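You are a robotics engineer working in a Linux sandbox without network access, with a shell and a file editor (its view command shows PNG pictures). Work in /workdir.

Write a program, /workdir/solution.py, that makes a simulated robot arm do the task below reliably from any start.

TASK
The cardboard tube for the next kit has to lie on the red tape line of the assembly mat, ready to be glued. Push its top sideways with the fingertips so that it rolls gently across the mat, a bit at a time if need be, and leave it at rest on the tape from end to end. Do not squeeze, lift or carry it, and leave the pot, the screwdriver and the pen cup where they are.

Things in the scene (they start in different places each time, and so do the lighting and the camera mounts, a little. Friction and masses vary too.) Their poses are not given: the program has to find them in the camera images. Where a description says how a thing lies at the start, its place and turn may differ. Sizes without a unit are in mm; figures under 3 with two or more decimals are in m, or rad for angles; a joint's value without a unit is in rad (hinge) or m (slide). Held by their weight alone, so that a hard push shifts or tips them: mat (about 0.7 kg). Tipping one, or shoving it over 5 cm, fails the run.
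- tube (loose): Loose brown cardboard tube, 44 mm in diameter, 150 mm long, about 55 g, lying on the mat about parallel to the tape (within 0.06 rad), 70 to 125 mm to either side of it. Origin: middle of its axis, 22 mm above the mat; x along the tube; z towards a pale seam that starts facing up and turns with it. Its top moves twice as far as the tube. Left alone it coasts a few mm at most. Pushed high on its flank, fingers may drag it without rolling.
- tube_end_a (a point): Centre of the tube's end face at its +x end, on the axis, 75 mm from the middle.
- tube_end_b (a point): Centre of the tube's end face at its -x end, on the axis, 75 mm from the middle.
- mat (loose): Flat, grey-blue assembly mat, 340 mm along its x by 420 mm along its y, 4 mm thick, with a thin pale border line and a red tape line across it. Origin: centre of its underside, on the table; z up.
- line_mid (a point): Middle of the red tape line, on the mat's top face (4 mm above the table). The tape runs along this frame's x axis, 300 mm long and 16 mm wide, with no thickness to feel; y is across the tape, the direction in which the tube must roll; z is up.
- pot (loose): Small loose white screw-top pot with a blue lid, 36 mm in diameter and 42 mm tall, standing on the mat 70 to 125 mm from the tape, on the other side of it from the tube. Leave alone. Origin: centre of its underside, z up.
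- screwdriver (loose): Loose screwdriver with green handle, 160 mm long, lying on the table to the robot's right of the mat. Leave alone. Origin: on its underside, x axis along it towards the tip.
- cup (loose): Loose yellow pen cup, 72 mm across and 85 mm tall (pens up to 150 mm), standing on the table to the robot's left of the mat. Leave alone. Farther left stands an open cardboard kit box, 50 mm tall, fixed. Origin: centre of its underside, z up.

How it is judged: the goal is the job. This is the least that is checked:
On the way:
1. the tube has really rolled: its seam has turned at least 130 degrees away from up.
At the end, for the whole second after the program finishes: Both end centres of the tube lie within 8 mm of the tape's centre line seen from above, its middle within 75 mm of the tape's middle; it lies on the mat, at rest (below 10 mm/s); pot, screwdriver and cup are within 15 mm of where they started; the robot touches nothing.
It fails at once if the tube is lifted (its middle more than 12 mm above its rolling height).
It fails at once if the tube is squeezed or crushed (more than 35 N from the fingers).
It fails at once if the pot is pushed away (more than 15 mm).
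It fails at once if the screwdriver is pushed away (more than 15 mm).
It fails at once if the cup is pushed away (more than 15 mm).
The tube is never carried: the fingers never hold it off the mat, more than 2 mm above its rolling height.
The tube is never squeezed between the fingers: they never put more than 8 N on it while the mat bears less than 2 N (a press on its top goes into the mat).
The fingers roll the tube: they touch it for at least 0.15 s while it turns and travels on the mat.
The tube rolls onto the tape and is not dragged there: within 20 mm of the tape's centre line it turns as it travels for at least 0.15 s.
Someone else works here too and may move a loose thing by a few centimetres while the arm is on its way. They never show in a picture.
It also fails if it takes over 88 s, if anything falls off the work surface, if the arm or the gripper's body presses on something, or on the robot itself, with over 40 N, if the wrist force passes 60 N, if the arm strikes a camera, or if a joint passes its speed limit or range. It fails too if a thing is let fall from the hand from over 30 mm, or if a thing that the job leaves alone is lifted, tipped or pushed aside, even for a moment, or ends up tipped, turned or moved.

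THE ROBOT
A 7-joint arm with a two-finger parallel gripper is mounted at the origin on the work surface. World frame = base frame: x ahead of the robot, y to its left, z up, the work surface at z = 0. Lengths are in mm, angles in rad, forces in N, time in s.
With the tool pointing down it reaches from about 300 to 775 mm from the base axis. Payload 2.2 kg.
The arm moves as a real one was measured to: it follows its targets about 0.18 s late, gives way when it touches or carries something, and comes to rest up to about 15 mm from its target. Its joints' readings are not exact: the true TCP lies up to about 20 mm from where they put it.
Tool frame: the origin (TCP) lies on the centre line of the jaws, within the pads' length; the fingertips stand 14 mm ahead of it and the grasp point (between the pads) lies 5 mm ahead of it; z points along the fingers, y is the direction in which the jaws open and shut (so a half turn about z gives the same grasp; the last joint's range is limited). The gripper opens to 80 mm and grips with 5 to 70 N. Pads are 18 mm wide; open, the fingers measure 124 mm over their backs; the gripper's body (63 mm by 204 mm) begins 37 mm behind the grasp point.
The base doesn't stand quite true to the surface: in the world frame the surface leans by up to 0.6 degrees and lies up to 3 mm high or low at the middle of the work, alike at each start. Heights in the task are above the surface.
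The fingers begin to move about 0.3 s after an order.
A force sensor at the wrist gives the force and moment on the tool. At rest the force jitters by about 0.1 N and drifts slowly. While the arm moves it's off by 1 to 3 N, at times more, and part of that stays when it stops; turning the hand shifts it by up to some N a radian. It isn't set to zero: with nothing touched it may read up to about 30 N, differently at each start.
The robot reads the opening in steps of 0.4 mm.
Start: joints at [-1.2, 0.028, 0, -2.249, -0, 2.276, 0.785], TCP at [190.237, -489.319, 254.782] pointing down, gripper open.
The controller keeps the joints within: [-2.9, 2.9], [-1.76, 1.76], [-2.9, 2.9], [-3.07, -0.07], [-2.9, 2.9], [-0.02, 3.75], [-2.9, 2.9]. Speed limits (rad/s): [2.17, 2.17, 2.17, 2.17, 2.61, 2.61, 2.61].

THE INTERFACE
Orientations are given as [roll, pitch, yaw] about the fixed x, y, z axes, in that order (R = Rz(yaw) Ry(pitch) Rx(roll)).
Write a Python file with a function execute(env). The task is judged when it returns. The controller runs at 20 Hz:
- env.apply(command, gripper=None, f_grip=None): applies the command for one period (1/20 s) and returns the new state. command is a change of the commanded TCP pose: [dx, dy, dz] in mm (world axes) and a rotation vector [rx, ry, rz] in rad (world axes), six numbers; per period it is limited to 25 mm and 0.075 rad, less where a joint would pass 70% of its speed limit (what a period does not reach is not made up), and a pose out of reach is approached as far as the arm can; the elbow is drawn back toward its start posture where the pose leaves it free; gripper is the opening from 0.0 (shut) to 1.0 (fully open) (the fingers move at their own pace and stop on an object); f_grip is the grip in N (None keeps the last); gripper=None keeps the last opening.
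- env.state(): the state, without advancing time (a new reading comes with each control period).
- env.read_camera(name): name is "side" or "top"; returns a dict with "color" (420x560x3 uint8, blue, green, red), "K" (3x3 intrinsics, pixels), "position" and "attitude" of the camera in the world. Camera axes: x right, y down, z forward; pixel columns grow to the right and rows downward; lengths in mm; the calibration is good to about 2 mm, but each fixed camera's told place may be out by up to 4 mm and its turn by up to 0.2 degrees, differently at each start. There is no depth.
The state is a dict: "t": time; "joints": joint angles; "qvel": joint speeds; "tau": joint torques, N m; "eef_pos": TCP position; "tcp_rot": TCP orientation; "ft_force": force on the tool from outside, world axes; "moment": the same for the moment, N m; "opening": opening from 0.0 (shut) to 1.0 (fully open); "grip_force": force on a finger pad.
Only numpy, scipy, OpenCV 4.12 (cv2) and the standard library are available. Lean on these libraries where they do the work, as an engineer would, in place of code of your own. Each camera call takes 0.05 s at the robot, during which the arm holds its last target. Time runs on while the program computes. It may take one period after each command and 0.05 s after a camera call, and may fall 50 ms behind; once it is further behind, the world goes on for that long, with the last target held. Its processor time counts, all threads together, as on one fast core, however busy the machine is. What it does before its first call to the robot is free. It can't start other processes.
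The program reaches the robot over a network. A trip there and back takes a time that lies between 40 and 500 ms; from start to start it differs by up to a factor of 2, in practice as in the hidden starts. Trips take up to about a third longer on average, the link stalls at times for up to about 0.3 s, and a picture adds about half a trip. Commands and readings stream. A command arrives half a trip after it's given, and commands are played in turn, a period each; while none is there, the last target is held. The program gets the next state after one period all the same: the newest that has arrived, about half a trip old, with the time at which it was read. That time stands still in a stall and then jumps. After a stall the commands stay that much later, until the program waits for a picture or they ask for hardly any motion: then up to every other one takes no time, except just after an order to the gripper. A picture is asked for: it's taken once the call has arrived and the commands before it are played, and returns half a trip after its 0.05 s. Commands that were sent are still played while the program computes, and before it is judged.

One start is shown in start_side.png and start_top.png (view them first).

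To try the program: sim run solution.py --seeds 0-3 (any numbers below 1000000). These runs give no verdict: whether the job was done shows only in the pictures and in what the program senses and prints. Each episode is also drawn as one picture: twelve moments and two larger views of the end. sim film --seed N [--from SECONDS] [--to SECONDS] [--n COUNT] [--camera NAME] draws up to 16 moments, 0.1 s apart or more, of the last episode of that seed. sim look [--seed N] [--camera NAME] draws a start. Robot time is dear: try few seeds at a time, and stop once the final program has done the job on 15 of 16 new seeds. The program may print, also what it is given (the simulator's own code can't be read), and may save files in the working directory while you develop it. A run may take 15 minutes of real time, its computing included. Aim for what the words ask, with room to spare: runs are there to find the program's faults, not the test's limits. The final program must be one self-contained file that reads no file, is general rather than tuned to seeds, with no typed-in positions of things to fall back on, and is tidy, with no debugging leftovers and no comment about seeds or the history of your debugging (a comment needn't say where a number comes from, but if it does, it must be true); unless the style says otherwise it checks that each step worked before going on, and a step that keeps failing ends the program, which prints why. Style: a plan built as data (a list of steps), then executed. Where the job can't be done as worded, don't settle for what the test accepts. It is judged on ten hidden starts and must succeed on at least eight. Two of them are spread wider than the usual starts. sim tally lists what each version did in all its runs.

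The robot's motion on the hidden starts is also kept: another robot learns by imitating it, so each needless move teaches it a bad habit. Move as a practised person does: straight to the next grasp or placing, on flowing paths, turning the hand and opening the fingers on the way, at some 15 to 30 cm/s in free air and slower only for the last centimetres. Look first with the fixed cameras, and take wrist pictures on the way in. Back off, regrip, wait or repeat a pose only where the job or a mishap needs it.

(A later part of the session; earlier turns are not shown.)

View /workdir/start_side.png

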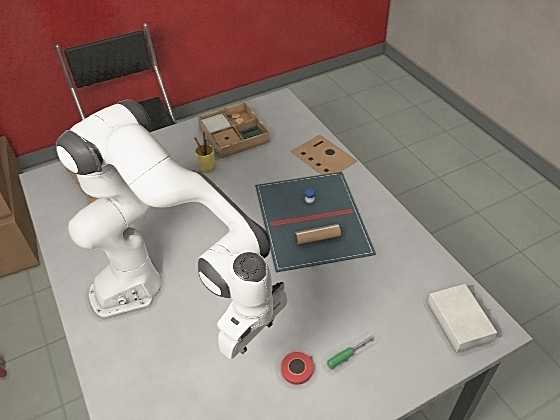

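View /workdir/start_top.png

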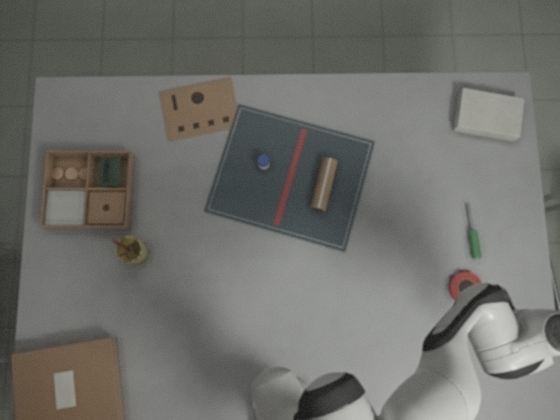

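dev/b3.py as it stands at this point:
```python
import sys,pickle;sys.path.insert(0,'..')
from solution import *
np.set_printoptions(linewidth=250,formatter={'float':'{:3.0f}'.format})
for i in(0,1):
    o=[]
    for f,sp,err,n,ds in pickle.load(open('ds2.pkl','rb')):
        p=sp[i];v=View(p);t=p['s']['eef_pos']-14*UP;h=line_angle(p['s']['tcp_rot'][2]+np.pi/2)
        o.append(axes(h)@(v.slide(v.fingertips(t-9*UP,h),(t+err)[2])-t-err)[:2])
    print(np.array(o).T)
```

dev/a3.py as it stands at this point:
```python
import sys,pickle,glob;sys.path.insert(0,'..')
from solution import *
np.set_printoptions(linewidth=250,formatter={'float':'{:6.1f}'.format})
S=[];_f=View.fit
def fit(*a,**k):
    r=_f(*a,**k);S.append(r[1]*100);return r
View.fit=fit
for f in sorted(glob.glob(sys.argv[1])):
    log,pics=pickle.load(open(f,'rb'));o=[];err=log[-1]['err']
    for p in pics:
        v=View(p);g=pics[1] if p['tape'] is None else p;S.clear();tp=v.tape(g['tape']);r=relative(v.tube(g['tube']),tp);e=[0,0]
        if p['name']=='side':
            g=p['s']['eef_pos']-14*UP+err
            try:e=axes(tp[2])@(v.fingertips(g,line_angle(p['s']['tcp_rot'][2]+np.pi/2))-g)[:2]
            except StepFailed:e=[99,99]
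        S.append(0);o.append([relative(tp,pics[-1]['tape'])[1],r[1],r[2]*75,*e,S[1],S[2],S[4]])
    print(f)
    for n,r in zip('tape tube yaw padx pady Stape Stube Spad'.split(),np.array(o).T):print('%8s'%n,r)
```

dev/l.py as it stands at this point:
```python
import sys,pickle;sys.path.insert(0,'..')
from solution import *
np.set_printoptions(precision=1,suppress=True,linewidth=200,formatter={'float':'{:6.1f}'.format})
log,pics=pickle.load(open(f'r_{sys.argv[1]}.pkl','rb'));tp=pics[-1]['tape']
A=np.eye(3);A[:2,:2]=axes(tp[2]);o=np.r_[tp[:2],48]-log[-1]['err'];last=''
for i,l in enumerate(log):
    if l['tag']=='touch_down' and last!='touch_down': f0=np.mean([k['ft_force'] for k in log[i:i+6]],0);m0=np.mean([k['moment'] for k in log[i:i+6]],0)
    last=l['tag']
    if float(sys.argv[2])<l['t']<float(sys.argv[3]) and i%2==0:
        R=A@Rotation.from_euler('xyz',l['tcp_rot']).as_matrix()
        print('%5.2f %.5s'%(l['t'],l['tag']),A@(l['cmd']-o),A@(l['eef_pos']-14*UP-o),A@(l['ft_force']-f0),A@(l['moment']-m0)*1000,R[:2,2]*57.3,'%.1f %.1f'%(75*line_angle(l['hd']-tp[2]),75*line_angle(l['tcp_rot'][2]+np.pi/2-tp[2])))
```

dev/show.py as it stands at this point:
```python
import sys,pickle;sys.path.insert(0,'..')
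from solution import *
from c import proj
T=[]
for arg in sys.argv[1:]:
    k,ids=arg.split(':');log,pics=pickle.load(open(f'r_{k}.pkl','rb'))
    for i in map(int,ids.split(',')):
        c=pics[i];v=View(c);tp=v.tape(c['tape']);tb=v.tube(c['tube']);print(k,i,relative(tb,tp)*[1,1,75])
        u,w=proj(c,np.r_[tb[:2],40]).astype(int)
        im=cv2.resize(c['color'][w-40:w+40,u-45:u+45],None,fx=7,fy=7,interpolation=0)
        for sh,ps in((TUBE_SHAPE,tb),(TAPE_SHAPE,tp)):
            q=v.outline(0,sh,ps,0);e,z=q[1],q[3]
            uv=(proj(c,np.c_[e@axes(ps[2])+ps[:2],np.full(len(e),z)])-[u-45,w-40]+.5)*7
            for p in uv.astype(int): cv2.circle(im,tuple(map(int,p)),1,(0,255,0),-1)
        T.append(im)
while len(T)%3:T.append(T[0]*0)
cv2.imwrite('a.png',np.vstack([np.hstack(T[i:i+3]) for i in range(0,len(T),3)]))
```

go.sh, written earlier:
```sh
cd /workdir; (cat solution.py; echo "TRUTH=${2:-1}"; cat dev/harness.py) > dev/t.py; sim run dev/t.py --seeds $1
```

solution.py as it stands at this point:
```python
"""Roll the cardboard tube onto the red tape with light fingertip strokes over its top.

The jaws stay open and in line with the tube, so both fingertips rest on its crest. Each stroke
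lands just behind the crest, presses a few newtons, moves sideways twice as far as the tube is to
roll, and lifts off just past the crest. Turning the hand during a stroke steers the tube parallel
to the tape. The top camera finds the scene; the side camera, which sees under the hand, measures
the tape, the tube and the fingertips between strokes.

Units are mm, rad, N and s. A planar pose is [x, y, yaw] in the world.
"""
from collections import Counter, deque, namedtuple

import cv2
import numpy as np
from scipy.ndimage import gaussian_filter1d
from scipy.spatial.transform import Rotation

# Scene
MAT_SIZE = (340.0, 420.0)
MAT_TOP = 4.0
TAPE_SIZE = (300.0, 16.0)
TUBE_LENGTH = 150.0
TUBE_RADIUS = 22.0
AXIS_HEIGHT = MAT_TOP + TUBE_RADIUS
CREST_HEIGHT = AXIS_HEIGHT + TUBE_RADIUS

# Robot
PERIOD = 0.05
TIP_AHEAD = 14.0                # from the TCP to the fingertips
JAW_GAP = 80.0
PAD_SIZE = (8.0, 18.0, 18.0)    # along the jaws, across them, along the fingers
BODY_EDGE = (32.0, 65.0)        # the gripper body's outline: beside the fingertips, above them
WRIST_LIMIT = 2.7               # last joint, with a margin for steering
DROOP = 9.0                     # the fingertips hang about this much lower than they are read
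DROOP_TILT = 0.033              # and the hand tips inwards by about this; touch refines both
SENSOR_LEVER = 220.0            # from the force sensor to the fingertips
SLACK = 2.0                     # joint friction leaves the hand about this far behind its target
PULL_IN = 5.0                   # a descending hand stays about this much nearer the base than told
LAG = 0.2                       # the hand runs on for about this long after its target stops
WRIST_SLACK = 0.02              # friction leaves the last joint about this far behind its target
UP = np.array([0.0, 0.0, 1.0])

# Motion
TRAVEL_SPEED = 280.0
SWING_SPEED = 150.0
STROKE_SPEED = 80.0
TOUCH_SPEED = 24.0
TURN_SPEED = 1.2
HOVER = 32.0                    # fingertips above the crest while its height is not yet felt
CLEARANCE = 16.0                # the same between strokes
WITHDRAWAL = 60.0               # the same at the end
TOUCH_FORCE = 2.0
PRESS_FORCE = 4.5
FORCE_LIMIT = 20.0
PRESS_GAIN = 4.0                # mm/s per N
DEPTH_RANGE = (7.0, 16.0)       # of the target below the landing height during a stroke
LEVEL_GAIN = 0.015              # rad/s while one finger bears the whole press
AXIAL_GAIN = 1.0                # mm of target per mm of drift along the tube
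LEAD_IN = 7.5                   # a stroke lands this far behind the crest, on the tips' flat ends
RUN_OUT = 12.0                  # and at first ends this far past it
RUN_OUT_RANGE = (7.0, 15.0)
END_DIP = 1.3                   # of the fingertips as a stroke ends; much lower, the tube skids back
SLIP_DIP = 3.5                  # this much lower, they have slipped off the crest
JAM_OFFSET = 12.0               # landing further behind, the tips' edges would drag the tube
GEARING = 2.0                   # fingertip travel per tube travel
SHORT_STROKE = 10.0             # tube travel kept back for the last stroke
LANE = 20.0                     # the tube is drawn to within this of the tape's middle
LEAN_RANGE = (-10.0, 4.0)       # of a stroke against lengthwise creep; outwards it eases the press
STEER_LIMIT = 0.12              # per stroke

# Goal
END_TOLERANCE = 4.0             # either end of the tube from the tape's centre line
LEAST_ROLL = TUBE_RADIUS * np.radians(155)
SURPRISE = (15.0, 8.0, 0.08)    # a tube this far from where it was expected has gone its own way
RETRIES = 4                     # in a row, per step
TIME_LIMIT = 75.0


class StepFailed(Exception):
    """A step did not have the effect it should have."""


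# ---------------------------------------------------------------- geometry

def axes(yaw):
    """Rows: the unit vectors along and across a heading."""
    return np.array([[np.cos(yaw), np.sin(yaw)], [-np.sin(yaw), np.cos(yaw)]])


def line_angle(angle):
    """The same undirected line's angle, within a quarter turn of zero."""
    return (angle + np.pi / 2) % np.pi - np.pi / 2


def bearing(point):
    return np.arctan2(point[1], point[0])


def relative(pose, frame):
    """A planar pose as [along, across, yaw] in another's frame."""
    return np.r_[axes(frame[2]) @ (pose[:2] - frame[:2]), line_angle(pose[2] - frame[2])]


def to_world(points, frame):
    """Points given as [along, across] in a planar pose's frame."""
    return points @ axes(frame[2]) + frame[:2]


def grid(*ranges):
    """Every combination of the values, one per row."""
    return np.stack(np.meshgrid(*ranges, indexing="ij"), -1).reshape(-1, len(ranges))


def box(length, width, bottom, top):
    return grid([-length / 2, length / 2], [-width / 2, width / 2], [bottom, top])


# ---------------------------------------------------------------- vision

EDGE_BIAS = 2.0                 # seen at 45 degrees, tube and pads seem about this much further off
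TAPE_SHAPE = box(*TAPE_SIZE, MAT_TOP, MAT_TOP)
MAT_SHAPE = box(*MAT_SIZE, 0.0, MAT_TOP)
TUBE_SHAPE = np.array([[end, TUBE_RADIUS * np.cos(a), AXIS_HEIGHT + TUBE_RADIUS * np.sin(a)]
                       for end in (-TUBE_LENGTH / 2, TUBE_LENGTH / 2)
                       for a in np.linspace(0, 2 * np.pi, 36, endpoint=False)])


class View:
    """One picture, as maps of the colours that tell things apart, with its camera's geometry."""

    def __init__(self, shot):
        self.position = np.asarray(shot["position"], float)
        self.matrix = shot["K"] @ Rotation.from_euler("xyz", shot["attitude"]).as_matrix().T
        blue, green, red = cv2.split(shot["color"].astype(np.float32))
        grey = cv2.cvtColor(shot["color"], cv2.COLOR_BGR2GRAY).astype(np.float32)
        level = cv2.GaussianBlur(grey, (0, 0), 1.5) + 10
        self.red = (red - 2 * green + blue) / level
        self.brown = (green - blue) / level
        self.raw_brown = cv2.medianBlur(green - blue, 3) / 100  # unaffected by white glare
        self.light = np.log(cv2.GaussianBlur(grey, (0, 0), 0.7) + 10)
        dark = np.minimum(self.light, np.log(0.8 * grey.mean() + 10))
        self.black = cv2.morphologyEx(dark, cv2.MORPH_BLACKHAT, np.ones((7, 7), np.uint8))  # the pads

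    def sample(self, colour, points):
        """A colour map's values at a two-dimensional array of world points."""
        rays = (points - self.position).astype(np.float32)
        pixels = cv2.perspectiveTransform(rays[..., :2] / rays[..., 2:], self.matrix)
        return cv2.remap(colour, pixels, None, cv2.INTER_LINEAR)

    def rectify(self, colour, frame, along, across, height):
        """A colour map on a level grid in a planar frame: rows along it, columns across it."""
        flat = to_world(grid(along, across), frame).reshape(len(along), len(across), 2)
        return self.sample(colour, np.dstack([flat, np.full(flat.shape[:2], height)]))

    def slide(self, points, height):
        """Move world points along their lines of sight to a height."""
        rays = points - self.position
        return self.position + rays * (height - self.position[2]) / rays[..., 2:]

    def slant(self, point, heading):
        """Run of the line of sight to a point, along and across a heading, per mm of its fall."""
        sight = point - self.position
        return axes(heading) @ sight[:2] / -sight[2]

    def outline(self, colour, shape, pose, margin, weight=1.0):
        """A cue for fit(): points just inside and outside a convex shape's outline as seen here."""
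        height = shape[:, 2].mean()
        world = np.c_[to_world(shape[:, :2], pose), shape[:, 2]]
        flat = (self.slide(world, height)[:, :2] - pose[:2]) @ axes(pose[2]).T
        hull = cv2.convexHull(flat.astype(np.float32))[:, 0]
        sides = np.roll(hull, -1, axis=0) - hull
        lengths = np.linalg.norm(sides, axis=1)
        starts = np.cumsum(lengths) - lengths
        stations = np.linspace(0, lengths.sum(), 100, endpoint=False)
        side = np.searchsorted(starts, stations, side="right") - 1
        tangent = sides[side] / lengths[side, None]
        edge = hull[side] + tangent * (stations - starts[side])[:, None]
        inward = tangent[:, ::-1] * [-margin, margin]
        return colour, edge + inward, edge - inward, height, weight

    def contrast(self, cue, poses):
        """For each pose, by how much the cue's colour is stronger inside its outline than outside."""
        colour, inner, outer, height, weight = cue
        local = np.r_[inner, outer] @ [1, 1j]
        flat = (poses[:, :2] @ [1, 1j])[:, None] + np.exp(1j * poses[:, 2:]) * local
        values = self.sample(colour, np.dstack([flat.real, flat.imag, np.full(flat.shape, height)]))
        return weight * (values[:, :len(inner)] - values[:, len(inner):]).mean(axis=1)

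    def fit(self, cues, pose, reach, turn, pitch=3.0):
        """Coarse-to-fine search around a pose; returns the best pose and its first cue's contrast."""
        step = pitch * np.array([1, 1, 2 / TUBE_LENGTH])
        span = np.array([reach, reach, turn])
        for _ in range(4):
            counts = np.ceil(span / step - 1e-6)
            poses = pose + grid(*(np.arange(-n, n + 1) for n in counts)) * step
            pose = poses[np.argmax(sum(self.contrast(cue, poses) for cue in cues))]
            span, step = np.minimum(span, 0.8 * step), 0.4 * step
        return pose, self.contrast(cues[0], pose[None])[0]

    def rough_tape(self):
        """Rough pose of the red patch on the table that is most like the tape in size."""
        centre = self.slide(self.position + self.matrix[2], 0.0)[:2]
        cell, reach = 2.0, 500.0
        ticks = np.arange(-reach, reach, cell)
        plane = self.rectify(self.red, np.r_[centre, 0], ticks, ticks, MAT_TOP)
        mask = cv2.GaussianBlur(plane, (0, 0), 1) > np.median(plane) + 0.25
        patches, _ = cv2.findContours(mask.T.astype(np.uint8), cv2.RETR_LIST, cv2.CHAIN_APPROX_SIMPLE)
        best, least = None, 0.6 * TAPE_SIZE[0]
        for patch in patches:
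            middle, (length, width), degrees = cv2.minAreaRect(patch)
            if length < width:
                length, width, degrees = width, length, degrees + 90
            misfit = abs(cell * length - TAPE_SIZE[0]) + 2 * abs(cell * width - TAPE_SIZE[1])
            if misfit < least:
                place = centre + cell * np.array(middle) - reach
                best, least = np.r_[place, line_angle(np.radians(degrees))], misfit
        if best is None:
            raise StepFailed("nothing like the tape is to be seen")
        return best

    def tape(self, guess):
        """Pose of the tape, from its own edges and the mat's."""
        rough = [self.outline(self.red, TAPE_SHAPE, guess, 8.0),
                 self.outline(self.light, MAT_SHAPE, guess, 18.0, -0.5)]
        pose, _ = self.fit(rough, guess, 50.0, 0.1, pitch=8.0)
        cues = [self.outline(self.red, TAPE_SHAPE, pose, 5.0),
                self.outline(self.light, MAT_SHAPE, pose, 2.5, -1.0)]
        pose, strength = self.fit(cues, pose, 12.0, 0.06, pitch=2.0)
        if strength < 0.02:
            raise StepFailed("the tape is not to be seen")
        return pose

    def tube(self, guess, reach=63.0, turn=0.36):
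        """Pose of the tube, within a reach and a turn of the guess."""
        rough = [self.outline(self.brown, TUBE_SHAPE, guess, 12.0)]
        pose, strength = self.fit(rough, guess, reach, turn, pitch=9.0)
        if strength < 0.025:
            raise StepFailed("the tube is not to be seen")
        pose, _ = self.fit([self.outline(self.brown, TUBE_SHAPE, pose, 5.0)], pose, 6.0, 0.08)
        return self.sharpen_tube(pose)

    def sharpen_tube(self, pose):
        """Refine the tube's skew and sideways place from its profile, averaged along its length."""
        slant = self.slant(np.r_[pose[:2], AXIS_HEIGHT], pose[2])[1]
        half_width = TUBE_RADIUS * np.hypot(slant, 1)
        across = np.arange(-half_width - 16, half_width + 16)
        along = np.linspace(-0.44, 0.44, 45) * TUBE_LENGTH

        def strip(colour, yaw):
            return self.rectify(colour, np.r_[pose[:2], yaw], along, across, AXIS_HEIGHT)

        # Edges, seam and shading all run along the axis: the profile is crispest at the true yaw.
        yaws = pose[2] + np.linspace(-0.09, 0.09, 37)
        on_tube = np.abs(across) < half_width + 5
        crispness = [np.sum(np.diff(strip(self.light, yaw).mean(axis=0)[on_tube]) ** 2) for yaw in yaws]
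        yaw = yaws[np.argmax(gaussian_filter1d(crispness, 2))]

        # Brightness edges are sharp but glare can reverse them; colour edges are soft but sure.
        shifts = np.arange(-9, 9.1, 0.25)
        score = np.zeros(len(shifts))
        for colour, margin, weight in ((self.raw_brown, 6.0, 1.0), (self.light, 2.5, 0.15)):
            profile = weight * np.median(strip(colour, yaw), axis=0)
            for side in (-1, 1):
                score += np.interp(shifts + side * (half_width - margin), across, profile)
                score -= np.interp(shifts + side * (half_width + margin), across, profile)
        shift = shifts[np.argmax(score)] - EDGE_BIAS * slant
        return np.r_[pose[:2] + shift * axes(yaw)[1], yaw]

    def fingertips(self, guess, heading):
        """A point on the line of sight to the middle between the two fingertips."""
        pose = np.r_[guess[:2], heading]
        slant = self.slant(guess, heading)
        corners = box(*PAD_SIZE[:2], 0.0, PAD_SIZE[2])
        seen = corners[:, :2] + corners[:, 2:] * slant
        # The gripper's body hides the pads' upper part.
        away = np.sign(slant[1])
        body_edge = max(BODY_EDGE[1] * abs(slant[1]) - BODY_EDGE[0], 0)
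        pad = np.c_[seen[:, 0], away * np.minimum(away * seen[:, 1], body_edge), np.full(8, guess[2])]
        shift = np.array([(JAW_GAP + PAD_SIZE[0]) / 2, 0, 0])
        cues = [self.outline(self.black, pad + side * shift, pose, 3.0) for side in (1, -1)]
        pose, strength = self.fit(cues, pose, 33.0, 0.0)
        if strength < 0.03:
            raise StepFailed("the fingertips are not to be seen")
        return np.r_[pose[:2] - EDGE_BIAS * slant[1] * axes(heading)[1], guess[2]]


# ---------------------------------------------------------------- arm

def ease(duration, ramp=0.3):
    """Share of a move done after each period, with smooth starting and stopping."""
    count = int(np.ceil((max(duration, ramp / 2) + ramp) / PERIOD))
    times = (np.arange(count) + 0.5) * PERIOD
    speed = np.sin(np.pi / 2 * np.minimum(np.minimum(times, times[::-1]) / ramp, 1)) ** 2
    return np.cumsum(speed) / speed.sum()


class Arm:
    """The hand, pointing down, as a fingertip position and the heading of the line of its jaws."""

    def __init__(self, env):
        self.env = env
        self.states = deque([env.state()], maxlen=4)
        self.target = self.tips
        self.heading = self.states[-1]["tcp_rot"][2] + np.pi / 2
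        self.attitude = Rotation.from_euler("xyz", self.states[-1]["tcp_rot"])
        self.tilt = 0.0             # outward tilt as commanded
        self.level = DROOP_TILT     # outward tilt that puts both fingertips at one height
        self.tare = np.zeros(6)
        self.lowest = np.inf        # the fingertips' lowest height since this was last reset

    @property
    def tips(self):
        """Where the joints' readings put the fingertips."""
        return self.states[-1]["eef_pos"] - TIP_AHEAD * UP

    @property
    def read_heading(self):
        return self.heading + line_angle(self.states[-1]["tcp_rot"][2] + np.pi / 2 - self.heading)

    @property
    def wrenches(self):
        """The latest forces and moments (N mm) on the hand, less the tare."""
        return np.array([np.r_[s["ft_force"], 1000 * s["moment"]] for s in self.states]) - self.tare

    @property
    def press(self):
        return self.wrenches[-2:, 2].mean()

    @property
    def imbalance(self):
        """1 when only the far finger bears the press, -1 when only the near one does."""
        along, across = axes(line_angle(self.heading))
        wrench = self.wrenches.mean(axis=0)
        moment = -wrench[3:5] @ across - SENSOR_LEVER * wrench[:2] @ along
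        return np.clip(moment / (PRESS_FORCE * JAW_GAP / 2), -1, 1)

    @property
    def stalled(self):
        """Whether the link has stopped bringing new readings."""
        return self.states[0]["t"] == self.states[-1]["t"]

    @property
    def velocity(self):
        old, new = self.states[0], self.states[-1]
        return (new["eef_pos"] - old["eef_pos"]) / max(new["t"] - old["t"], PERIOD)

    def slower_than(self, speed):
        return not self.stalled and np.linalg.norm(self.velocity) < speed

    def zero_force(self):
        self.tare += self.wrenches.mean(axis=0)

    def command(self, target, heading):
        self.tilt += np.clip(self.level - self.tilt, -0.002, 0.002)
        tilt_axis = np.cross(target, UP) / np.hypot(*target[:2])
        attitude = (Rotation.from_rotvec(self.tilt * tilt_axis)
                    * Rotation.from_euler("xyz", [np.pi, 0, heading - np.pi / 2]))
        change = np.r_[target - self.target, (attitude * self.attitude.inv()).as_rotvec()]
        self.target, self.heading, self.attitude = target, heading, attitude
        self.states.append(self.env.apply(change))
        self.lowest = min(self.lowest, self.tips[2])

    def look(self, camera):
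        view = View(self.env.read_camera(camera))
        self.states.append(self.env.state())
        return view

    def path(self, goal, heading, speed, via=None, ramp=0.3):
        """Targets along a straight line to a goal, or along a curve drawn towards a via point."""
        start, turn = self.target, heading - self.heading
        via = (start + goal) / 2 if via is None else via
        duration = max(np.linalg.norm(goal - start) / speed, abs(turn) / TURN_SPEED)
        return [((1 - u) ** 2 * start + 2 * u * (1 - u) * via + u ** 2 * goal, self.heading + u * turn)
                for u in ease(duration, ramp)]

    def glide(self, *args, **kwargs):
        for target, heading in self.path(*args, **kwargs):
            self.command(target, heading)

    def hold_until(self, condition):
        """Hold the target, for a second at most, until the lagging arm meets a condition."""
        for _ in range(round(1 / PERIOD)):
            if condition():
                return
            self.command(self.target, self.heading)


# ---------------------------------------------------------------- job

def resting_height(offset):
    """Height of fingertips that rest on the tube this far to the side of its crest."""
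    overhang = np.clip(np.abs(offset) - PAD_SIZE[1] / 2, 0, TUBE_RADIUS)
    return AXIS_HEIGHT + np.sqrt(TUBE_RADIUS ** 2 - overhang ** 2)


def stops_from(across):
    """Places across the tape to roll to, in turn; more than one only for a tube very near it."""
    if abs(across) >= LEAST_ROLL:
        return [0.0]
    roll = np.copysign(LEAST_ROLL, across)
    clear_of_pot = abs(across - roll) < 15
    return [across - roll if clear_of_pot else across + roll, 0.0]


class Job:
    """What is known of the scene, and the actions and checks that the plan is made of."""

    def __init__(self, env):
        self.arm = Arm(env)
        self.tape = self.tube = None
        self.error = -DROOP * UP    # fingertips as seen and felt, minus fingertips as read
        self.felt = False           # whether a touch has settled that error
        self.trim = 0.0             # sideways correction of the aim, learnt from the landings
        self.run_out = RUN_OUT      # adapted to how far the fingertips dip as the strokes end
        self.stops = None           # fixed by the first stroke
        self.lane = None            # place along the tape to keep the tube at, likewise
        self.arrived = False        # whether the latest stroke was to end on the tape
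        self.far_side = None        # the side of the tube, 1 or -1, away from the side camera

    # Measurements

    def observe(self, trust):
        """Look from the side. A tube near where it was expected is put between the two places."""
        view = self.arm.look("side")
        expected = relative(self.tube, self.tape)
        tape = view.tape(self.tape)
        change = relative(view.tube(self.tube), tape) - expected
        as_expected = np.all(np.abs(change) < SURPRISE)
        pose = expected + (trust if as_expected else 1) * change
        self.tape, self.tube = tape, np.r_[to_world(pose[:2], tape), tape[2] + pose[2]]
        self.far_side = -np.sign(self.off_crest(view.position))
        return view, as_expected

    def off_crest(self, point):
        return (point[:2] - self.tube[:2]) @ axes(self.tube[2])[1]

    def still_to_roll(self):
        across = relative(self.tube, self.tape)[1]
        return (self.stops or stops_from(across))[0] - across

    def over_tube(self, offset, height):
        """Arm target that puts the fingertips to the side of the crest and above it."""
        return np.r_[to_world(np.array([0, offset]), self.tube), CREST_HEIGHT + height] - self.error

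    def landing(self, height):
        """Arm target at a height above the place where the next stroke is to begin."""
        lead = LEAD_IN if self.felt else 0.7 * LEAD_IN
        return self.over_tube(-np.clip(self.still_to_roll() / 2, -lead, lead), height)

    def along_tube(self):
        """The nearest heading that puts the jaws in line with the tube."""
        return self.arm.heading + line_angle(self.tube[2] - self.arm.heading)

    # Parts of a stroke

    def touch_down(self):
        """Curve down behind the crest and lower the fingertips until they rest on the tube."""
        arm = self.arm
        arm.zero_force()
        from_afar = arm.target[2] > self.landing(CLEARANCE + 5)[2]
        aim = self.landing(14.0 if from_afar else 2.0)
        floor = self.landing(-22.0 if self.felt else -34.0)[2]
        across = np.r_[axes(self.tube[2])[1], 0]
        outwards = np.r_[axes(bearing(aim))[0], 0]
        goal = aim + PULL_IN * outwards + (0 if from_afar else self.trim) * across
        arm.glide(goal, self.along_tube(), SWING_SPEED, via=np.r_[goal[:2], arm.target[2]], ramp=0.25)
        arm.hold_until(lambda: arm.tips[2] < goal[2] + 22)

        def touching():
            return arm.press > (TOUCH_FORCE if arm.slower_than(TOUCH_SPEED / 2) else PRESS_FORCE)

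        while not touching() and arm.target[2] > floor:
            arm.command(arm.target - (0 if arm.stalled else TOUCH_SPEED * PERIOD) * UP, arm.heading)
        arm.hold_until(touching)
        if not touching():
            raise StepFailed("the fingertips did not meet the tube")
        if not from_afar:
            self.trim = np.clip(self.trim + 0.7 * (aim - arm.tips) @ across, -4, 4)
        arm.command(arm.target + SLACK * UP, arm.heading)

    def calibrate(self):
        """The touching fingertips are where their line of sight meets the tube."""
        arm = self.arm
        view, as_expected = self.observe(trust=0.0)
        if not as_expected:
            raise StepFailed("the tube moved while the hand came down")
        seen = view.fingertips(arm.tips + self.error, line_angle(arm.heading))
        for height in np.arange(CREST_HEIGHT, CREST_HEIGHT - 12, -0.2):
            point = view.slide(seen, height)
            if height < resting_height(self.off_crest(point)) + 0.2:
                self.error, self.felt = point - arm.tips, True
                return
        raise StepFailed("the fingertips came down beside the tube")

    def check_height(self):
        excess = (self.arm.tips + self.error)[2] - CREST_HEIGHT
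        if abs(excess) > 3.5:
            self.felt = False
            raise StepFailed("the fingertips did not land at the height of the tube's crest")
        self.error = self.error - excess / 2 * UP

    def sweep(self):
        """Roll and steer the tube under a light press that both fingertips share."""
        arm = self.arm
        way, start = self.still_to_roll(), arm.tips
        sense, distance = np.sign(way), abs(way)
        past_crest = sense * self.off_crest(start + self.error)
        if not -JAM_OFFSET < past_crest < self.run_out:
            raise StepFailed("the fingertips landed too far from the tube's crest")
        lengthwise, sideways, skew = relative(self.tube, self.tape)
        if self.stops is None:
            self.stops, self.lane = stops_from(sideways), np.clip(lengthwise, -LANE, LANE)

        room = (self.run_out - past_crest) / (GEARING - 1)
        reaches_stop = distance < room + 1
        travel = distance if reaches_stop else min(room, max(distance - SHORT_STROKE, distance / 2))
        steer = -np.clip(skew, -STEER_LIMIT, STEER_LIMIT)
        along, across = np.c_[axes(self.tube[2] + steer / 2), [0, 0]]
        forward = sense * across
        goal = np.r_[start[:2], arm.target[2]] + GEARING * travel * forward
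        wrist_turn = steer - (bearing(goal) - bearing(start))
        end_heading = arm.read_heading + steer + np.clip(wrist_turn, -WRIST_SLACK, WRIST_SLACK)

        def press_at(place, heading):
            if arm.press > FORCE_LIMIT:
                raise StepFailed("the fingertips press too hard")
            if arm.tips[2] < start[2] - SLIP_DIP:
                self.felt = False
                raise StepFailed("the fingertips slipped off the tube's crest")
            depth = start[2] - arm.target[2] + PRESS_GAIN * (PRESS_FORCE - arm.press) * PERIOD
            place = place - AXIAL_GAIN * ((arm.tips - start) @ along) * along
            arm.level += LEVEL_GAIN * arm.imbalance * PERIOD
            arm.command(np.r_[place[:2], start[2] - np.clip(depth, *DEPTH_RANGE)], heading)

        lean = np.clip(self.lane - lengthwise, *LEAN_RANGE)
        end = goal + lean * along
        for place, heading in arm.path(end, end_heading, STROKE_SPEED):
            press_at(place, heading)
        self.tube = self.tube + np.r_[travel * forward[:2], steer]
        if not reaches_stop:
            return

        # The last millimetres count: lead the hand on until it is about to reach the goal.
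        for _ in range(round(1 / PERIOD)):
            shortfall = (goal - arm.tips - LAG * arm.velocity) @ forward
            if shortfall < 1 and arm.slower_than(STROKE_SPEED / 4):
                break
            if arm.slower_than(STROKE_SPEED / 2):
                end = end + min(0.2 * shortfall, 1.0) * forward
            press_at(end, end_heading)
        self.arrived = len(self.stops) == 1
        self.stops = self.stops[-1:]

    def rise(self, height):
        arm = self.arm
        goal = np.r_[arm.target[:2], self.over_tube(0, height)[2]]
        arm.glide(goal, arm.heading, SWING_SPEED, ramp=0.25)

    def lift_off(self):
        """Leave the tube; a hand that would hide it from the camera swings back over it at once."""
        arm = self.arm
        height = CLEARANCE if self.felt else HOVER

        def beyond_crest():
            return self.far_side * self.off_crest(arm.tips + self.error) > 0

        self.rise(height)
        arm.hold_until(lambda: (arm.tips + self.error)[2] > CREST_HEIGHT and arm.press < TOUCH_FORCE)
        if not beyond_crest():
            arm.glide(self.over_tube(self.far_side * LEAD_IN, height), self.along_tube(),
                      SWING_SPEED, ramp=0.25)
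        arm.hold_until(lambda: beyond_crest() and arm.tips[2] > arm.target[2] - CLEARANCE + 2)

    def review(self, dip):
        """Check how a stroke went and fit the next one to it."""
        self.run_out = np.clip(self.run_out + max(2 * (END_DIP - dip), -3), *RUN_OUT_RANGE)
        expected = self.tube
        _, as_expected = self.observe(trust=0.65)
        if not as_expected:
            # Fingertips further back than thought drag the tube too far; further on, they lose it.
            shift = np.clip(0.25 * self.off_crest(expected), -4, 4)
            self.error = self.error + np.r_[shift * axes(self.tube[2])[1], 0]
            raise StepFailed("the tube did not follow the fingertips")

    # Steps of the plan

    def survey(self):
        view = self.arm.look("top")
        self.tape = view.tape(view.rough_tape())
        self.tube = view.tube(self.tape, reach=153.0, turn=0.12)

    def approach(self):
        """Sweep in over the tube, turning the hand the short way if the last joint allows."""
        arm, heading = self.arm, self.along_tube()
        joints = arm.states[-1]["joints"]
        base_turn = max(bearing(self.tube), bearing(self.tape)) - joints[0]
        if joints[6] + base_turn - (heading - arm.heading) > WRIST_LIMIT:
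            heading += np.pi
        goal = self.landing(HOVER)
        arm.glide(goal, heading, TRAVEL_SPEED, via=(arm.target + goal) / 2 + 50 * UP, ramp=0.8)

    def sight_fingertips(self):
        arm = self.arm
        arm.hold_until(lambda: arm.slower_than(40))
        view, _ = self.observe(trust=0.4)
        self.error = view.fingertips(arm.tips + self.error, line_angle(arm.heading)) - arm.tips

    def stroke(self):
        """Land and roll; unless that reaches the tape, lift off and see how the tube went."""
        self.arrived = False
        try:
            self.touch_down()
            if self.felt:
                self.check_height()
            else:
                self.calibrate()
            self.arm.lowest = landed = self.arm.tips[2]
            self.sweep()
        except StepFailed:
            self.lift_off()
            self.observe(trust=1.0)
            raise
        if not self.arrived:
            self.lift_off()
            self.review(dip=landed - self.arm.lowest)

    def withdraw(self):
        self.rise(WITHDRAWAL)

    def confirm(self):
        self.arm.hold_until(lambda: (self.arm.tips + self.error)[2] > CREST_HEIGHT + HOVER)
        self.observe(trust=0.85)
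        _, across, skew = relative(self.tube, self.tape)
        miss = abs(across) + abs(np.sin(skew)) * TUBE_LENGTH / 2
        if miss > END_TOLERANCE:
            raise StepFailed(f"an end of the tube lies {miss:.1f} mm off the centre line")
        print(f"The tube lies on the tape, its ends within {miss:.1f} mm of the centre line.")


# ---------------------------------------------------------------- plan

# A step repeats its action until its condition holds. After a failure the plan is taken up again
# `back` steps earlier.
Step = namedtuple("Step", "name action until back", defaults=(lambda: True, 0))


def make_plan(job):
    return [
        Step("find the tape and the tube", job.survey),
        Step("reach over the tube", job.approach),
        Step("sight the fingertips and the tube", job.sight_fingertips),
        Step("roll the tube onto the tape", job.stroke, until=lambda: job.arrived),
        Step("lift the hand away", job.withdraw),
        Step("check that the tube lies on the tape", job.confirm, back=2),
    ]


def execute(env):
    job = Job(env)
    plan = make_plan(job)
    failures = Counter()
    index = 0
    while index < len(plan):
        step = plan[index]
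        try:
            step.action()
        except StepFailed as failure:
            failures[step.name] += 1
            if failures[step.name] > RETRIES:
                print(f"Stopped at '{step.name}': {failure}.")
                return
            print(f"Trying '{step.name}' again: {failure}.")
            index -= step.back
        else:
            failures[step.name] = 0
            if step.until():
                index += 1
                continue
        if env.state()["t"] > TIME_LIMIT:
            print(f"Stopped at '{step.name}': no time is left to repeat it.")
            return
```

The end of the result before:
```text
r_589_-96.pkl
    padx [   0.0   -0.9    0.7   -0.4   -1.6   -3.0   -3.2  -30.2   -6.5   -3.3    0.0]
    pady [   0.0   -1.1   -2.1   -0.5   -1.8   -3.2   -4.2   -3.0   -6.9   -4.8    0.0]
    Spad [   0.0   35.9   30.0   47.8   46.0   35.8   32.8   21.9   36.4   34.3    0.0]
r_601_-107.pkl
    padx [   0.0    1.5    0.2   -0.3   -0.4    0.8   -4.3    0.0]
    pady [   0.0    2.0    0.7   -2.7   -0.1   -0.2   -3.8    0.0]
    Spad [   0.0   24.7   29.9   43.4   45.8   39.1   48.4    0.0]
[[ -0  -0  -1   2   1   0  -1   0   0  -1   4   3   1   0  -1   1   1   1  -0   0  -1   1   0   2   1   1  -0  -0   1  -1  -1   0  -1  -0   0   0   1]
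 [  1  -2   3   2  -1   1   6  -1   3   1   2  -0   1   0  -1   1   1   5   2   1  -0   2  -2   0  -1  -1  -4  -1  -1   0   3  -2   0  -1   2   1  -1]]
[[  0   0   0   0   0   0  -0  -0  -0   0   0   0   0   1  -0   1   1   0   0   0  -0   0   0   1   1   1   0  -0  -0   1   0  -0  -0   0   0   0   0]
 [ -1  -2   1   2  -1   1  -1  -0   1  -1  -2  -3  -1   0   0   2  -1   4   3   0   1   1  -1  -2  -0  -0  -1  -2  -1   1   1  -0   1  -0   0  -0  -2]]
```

```bash
cd /workdir; cat > dev/b4.py <<'E'
import sys,pickle,glob;sys.path.insert(0,'..')
from solution import *
n=bad=rej=0;L=[]
for f in sorted(glob.glob('r_*.pkl')+glob.glob('old[45789]/r_*.pkl')):
    log,pics=pickle.load(open(f,'rb'));err=log[-1]['err']
    for i,p in enumerate([p for p in pics if p['name']=='side'][:3]):
        v=View(p);g=p['s']['eef_pos']-14*UP+err;h=line_angle(p['s']['tcp_rot'][2]+np.pi/2)
        for d in grid([-16,16],[-16,16],[0]):
            n+=1
            try:
                e=v.fingertips(g+d,h)-g
                if abs(e).max()>10:bad+=1;L.append((f,i,e.round().tolist()))
            except StepFailed:rej+=1
print(n,'wrong',bad,'rejected',rej,L[:12])
E
sed -i 's/strength < 0.03:/strength < 0.08:/' solution.py; (cd dev; python3 b4.py); python3 - <<'E'
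s=open('solution.py').read()
def rep(a,b):
    global s
    assert s.count(a)==1,a
    s=s.replace(a,b)
rep("turn, pitch=3.0):","turn, pitch=3.0, combine=sum):")
rep("np.argmax(sum(self.contrast(cue, poses) for cue in cues))","np.argmax(combine([self.contrast(cue, poses) for cue in cues]))")
rep("        pose, strength = self.fit(cues, pose, 33.0, 0.0)\n","""        # The product keeps a single dark spot from passing for the pair.
        pose, strength = self.fit(cues, pose, 30.0, 0.0, combine=lambda c: np.maximum(c, 0).prod(axis=0))
""")
open('solution.py','w').write(s)
E
cd dev; python3 b4.py; python3 b3.py
```

```text
468 wrong 0 rejected 0 []
468 wrong 0 rejected 0 []
[[ -0  -1  -1   2   1  -0  -1   0   0  -1   1   2   1   0  -1   1   1   1   0   1  -1   1   1   2   0   1  -0   0   3  -2  -1  -0  -1   0   1   0   1]
 [  1  -2   4   2  -1   1   6  -1   3   1   2   1   1   0  -1   1   2   5   2   1  -0   3  -2   1  -1  -0  -5  -0  -2   0   3  -3   0  -2   2   1  -1]]
[[  0   1   0   0   0   0  -1  -0  -0   0  -1  -1  -1   1  -0   0   0   1   1   0  -0   0   0   2   1   1   0  -0  -0   1   0   0  -0   0   1  -0   0]
 [ -1  -2   1   2  -1   1  -1  -0   1  -1  -3  -3  -1   0   1   2  -0   4   3   0   2   2  -1  -1  -0   0  -1  -1  -1   1   1   0   1  -1   0  -0  -2]]
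```

```bash
cd /workdir; python3 - <<'E'
s=open('solution.py').read()
s=s.replace("pose, 30.0, 0.0, combine=lambda c: np.maximum(c, 0).prod(axis=0))","pose, 33.0, 0.0,\n                                  combine=lambda pair: np.maximum(pair, 0).prod(axis=0))")
open('solution.py','w').write(s)
E
cd dev; sed -e 's/grid(\[-16,16\],\[-16,16\],\[0\])/[-err-9*UP,[0,-24,0],[0,24,0],[0,0,0]]/; s/\]\[:3\]/][:-1]/' b4.py > b5.py; python3 b5.py; mkdir old10; mv r_*.pkl old10; cd ..; md5sum solution.py; bash dev/go.sh 300-307 > dev/v1.txt; grep -v -E 'drawn|land off|log |printed' dev/v1.txt
```

```text
1060 wrong 19 rejected 0 [('old4/r_510_107.pkl', 6, [-3.0, -10.0, -2.0]), ('old4/r_510_107.pkl', 6, [-4.0, -12.0, 0.0]), ('old4/r_510_107.pkl', 6, [-4.0, -12.0, 0.0]), ('old4/r_510_107.pkl', 6, [-4.0, -12.0, 0.0]), ('old4/r_510_107.pkl', 7, [-4.0, -11.0, -2.0]), ('old4/r_510_107.pkl', 7, [-5.0, -13.0, 0.0]), ('old4/r_510_107.pkl', 7, [-5.0, -13.0, 0.0]), ('old4/r_510_107.pkl', 7, [-5.0, -13.0, 0.0]), ('old9/r_627_56.pkl', 5, [-3.0, -11.0, 0.0]), ('old9/r_627_56.pkl', 6, [-3.0, -12.0, 0.0]), ('old9/r_627_56.pkl', 6, [-3.0, -11.0, 0.0]), ('r_589_-96.pkl', 0, [-24.0, -7.0, 1.0])]
0f3bcc62bbcc9174f941d6b5f72711bf  solution.py
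seed 300: ran (23.4 s, 0.47 s of it while the program computed)
  peaks (forces smoothed over 0.04 s; joint_speed as a share of its limit): {'wrist_N': 10.68, 'joint_speed': 0.36}
    The tube lies on the tape, its ends within 3.3 mm of the centre line.
    end 19.9 side [12.1 -1.7  1.6] tape [ 520.7 -103.7   -8.4] q7 2.32
    TOP TRUTH [11.3 -0.4  1.2] end err 1.6
seed 301: ran (23.66 s, 0.42 s of it while the program computed)
  peaks (forces smoothed over 0.04 s; joint_speed as a share of its limit): {'wrist_N': 10.18, 'joint_speed': 0.28}
    The tube lies on the tape, its ends within 3.5 mm of the centre line.
    end 19.6 side [-12.7   3.3   0.3] tape [581.6  19.6  15.1] q7 2.16
    TOP TRUTH [-17.1   4.4   0.1] end err 4.5
seed 302: ran (28.67 s, 0.47 s of it while the program computed)
  peaks (forces smoothed over 0.04 s; joint_speed as a share of its limit): {'wrist_N': 10.25, 'joint_speed': 0.41}
    Trying 'check that the tube lies on the tape' again: an end of the tube lies 4.7 mm off the centre line.
    The tube lies on the tape, its ends within 2.4 mm of the centre line.
    end 24.6 side [ 2.2 -1.7 -0.7] tape [553.9 129.1   2.2] q7 2.52
    TOP TRUTH [ 0.9 -2.7 -1.2] end err 3.8
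seed 303: ran (24.78 s, 0.38 s of it while the program computed)
  peaks (forces smoothed over 0.04 s; joint_speed as a share of its limit): {'wrist_N': 8.59, 'joint_speed': 0.36}
    The tube lies on the tape, its ends within 1.2 mm of the centre line.
    end 20.9 side [-17.6   0.6   0.6] tape [570.   36.3  -7.6] q7 2.58
    TOP TRUTH [-19.3  -0.7   0.6] end err 1.3
seed 304: ran (25.25 s, 0.53 s of it while the program computed)
  peaks (forces smoothed over 0.04 s; joint_speed as a share of its limit): {'wrist_N': 4.9, 'joint_speed': 0.39}
    Trying 'roll the tube onto the tape' again: the fingertips landed too far from the tube's crest.
    Trying 'roll the tube onto the tape' again: the fingertips did not meet the tube.
    Trying 'roll the tube onto the tape' again: the fingertips did not meet the tube.
    Trying 'roll the tube onto the tape' again: the fingertips did not meet the tube.
    Stopped at 'roll the tube onto the tape': the fingertips did not meet the tube.
    end 21.0 side [-19.5  90.4  -7.3] tape [560.8 -26.4   4.4] q7 2.57
    TOP TRUTH [-20.9  90.4  -8.7] end err 99.1
seed 305: ran (22.92 s, 0.31 s of it while the program computed)
  peaks (forces smoothed over 0.04 s; joint_speed as a share of its limit): {'wrist_N': 8.13, 'joint_speed': 0.39}
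    The tube lies on the tape, its ends within 2.1 mm of the centre line.
    end 18.8 side [-20.3  -1.9   0.2] tape [528.5 118.5   1.9] q7 2.59
    TOP TRUTH [-24.2  -0.4  -0.3] end err 0.7
seed 306: ran (30.05 s, 0.46 s of it while the program computed)
  peaks (forces smoothed over 0.04 s; joint_speed as a share of its limit): {'wrist_N': 10.59, 'joint_speed': 0.29}
    Trying 'check that the tube lies on the tape' again: an end of the tube lies 5.3 mm off the centre line.
    The tube lies on the tape, its ends within 2.0 mm of the centre line.
    end 26.3 side [-7.8  1.5  0.5] tape [547.7 -64.   12.7] q7 2.04
    TOP TRUTH [-15.2   3.1   0.5] end err 3.6
seed 307: ran (28.97 s, 0.64 s of it while the program computed)
  peaks (forces smoothed over 0.04 s; joint_speed as a share of its limit): {'wrist_N': 11.15, 'joint_speed': 0.29}
    The tube lies on the tape, its ends within 2.9 mm of the centre line.
    end 25.1 side [-0.7 -2.   0.9] tape [506.9  52.4  14.1] q7 2.22
    TOP TRUTH [-4.1 -0.9  1.1] end err 2.0
8 run
```

```bash
cd /workdir/dev; sed -n '/seed 304: /,/log /p' v1.txt; python3 a3.py 'r_560_-26.pkl'; python3 l.py 560_-26 3.6 11.5 | cut -c1-82; python3 b5.py >/dev/null; cp old10/r_589_-96.pkl r_x.pkl; python3 show.py 560_-26:0,1,2,3,4 x:1; rm r_x.pkl
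```

View /workdir/dev/a.png

```text
seed 304: ran (25.25 s, 0.53 s of it while the program computed)
  peaks (forces smoothed over 0.04 s; joint_speed as a share of its limit): {'wrist_N': 4.9, 'joint_speed': 0.39}
  printed:
      6.3 land off -13.6 dz -0.4 err [-11.5 -19.4  -7. ] lvl 1.9 tube [-13.3 110.3  -3.4]
    Trying 'roll the tube onto the tape' again: the fingertips landed too far from the tube's crest.
    Trying 'roll the tube onto the tape' again: the fingertips did not meet the tube.
    Trying 'roll the tube onto the tape' again: the fingertips did not meet the tube.
    Trying 'roll the tube onto the tape' again: the fingertips did not meet the tube.
    Stopped at 'roll the tube onto the tape': the fingertips did not meet the tube.
    end 21.0 side [-19.5  90.4  -7.3] tape [560.8 -26.4   4.4] q7 2.57
    TOP TRUTH [-20.9  90.4  -8.7] end err 99.1
    log 560_-26
r_560_-26.pkl
    tape [  10.6   -0.2   -0.0   -0.3   -0.1    0.1   -0.0    0.0   10.8]
    tube [ 111.1  108.9  108.2  111.3  104.7   99.0   94.1   90.4   90.4]
     yaw [  -3.7   -3.2   -3.7   -3.2   -4.7   -5.9   -7.2   -7.3   -8.7]
    padx [   0.0    7.8   -0.2    6.3    5.1    2.6    4.4    2.7    0.0]
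    pady [   0.0   17.7   -1.0   15.6   14.9   12.3   13.3   12.1    0.0]
   Stape [  39.6   11.8   12.0   11.8   12.1   12.2   12.4   12.3   39.4]
   Stube [  13.0    9.0    8.6    8.8   10.2   10.0   10.4   10.3   15.6]
    Spad [   0.0   27.4   24.9   24.4   28.0   26.2   29.0   24.8    0.0]
Traceback (most recent call last):
  File "/workdir/dev/l.py", line 11, in <module>
    print('%5.2f %.5s'%(l['t'],l['tag']),A@(l['cmd']-o),A@(l['eef_pos']-14*UP-o),A@(l['ft_force']-f0),A@(l['moment']-m0)*1000,R[:2,2]*57.3,'%.1f %.1f'%(75*line_angle(l['hd']-tp[2]),75*line_angle(l['tcp_rot'][2]+np.pi/2-tp[2])))
                                                                                                  ^^
NameError: name 'f0' is not defined
Traceback (most recent call last):
  File "/workdir/dev/show.py", line 8, in <module>
    c=pics[i];v=View(c);tp=v.tape(c['tape']);tb=v.tube(c['tube']);print(k,i,relative(tb,tp)*[1,1,75])
                           ~~~~~~^^^^^^^^^^^
  File "/workdir/dev/../solution.py", line 223, in tape
    rough = [self.outline(self.red, TAPE_SHAPE, guess, 8.0),
             ~~~~~~~~~~~~^^^^^^^^^^^^^^^^^^^^^^^^^^^^^^^^^^
  File "/workdir/dev/../solution.py", line 168, in outline
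    world = np.c_[to_world(shape[:, :2], pose), shape[:, 2]]
                  ~~~~~~~~^^^^^^^^^^^^^^^^^^^^
  File "/workdir/dev/../solution.py", line 106, in to_world
    return points @ axes(frame[2]) + frame[:2]
                         ~~~~~^^^
TypeError: 'NoneType' object is not subscriptable
```

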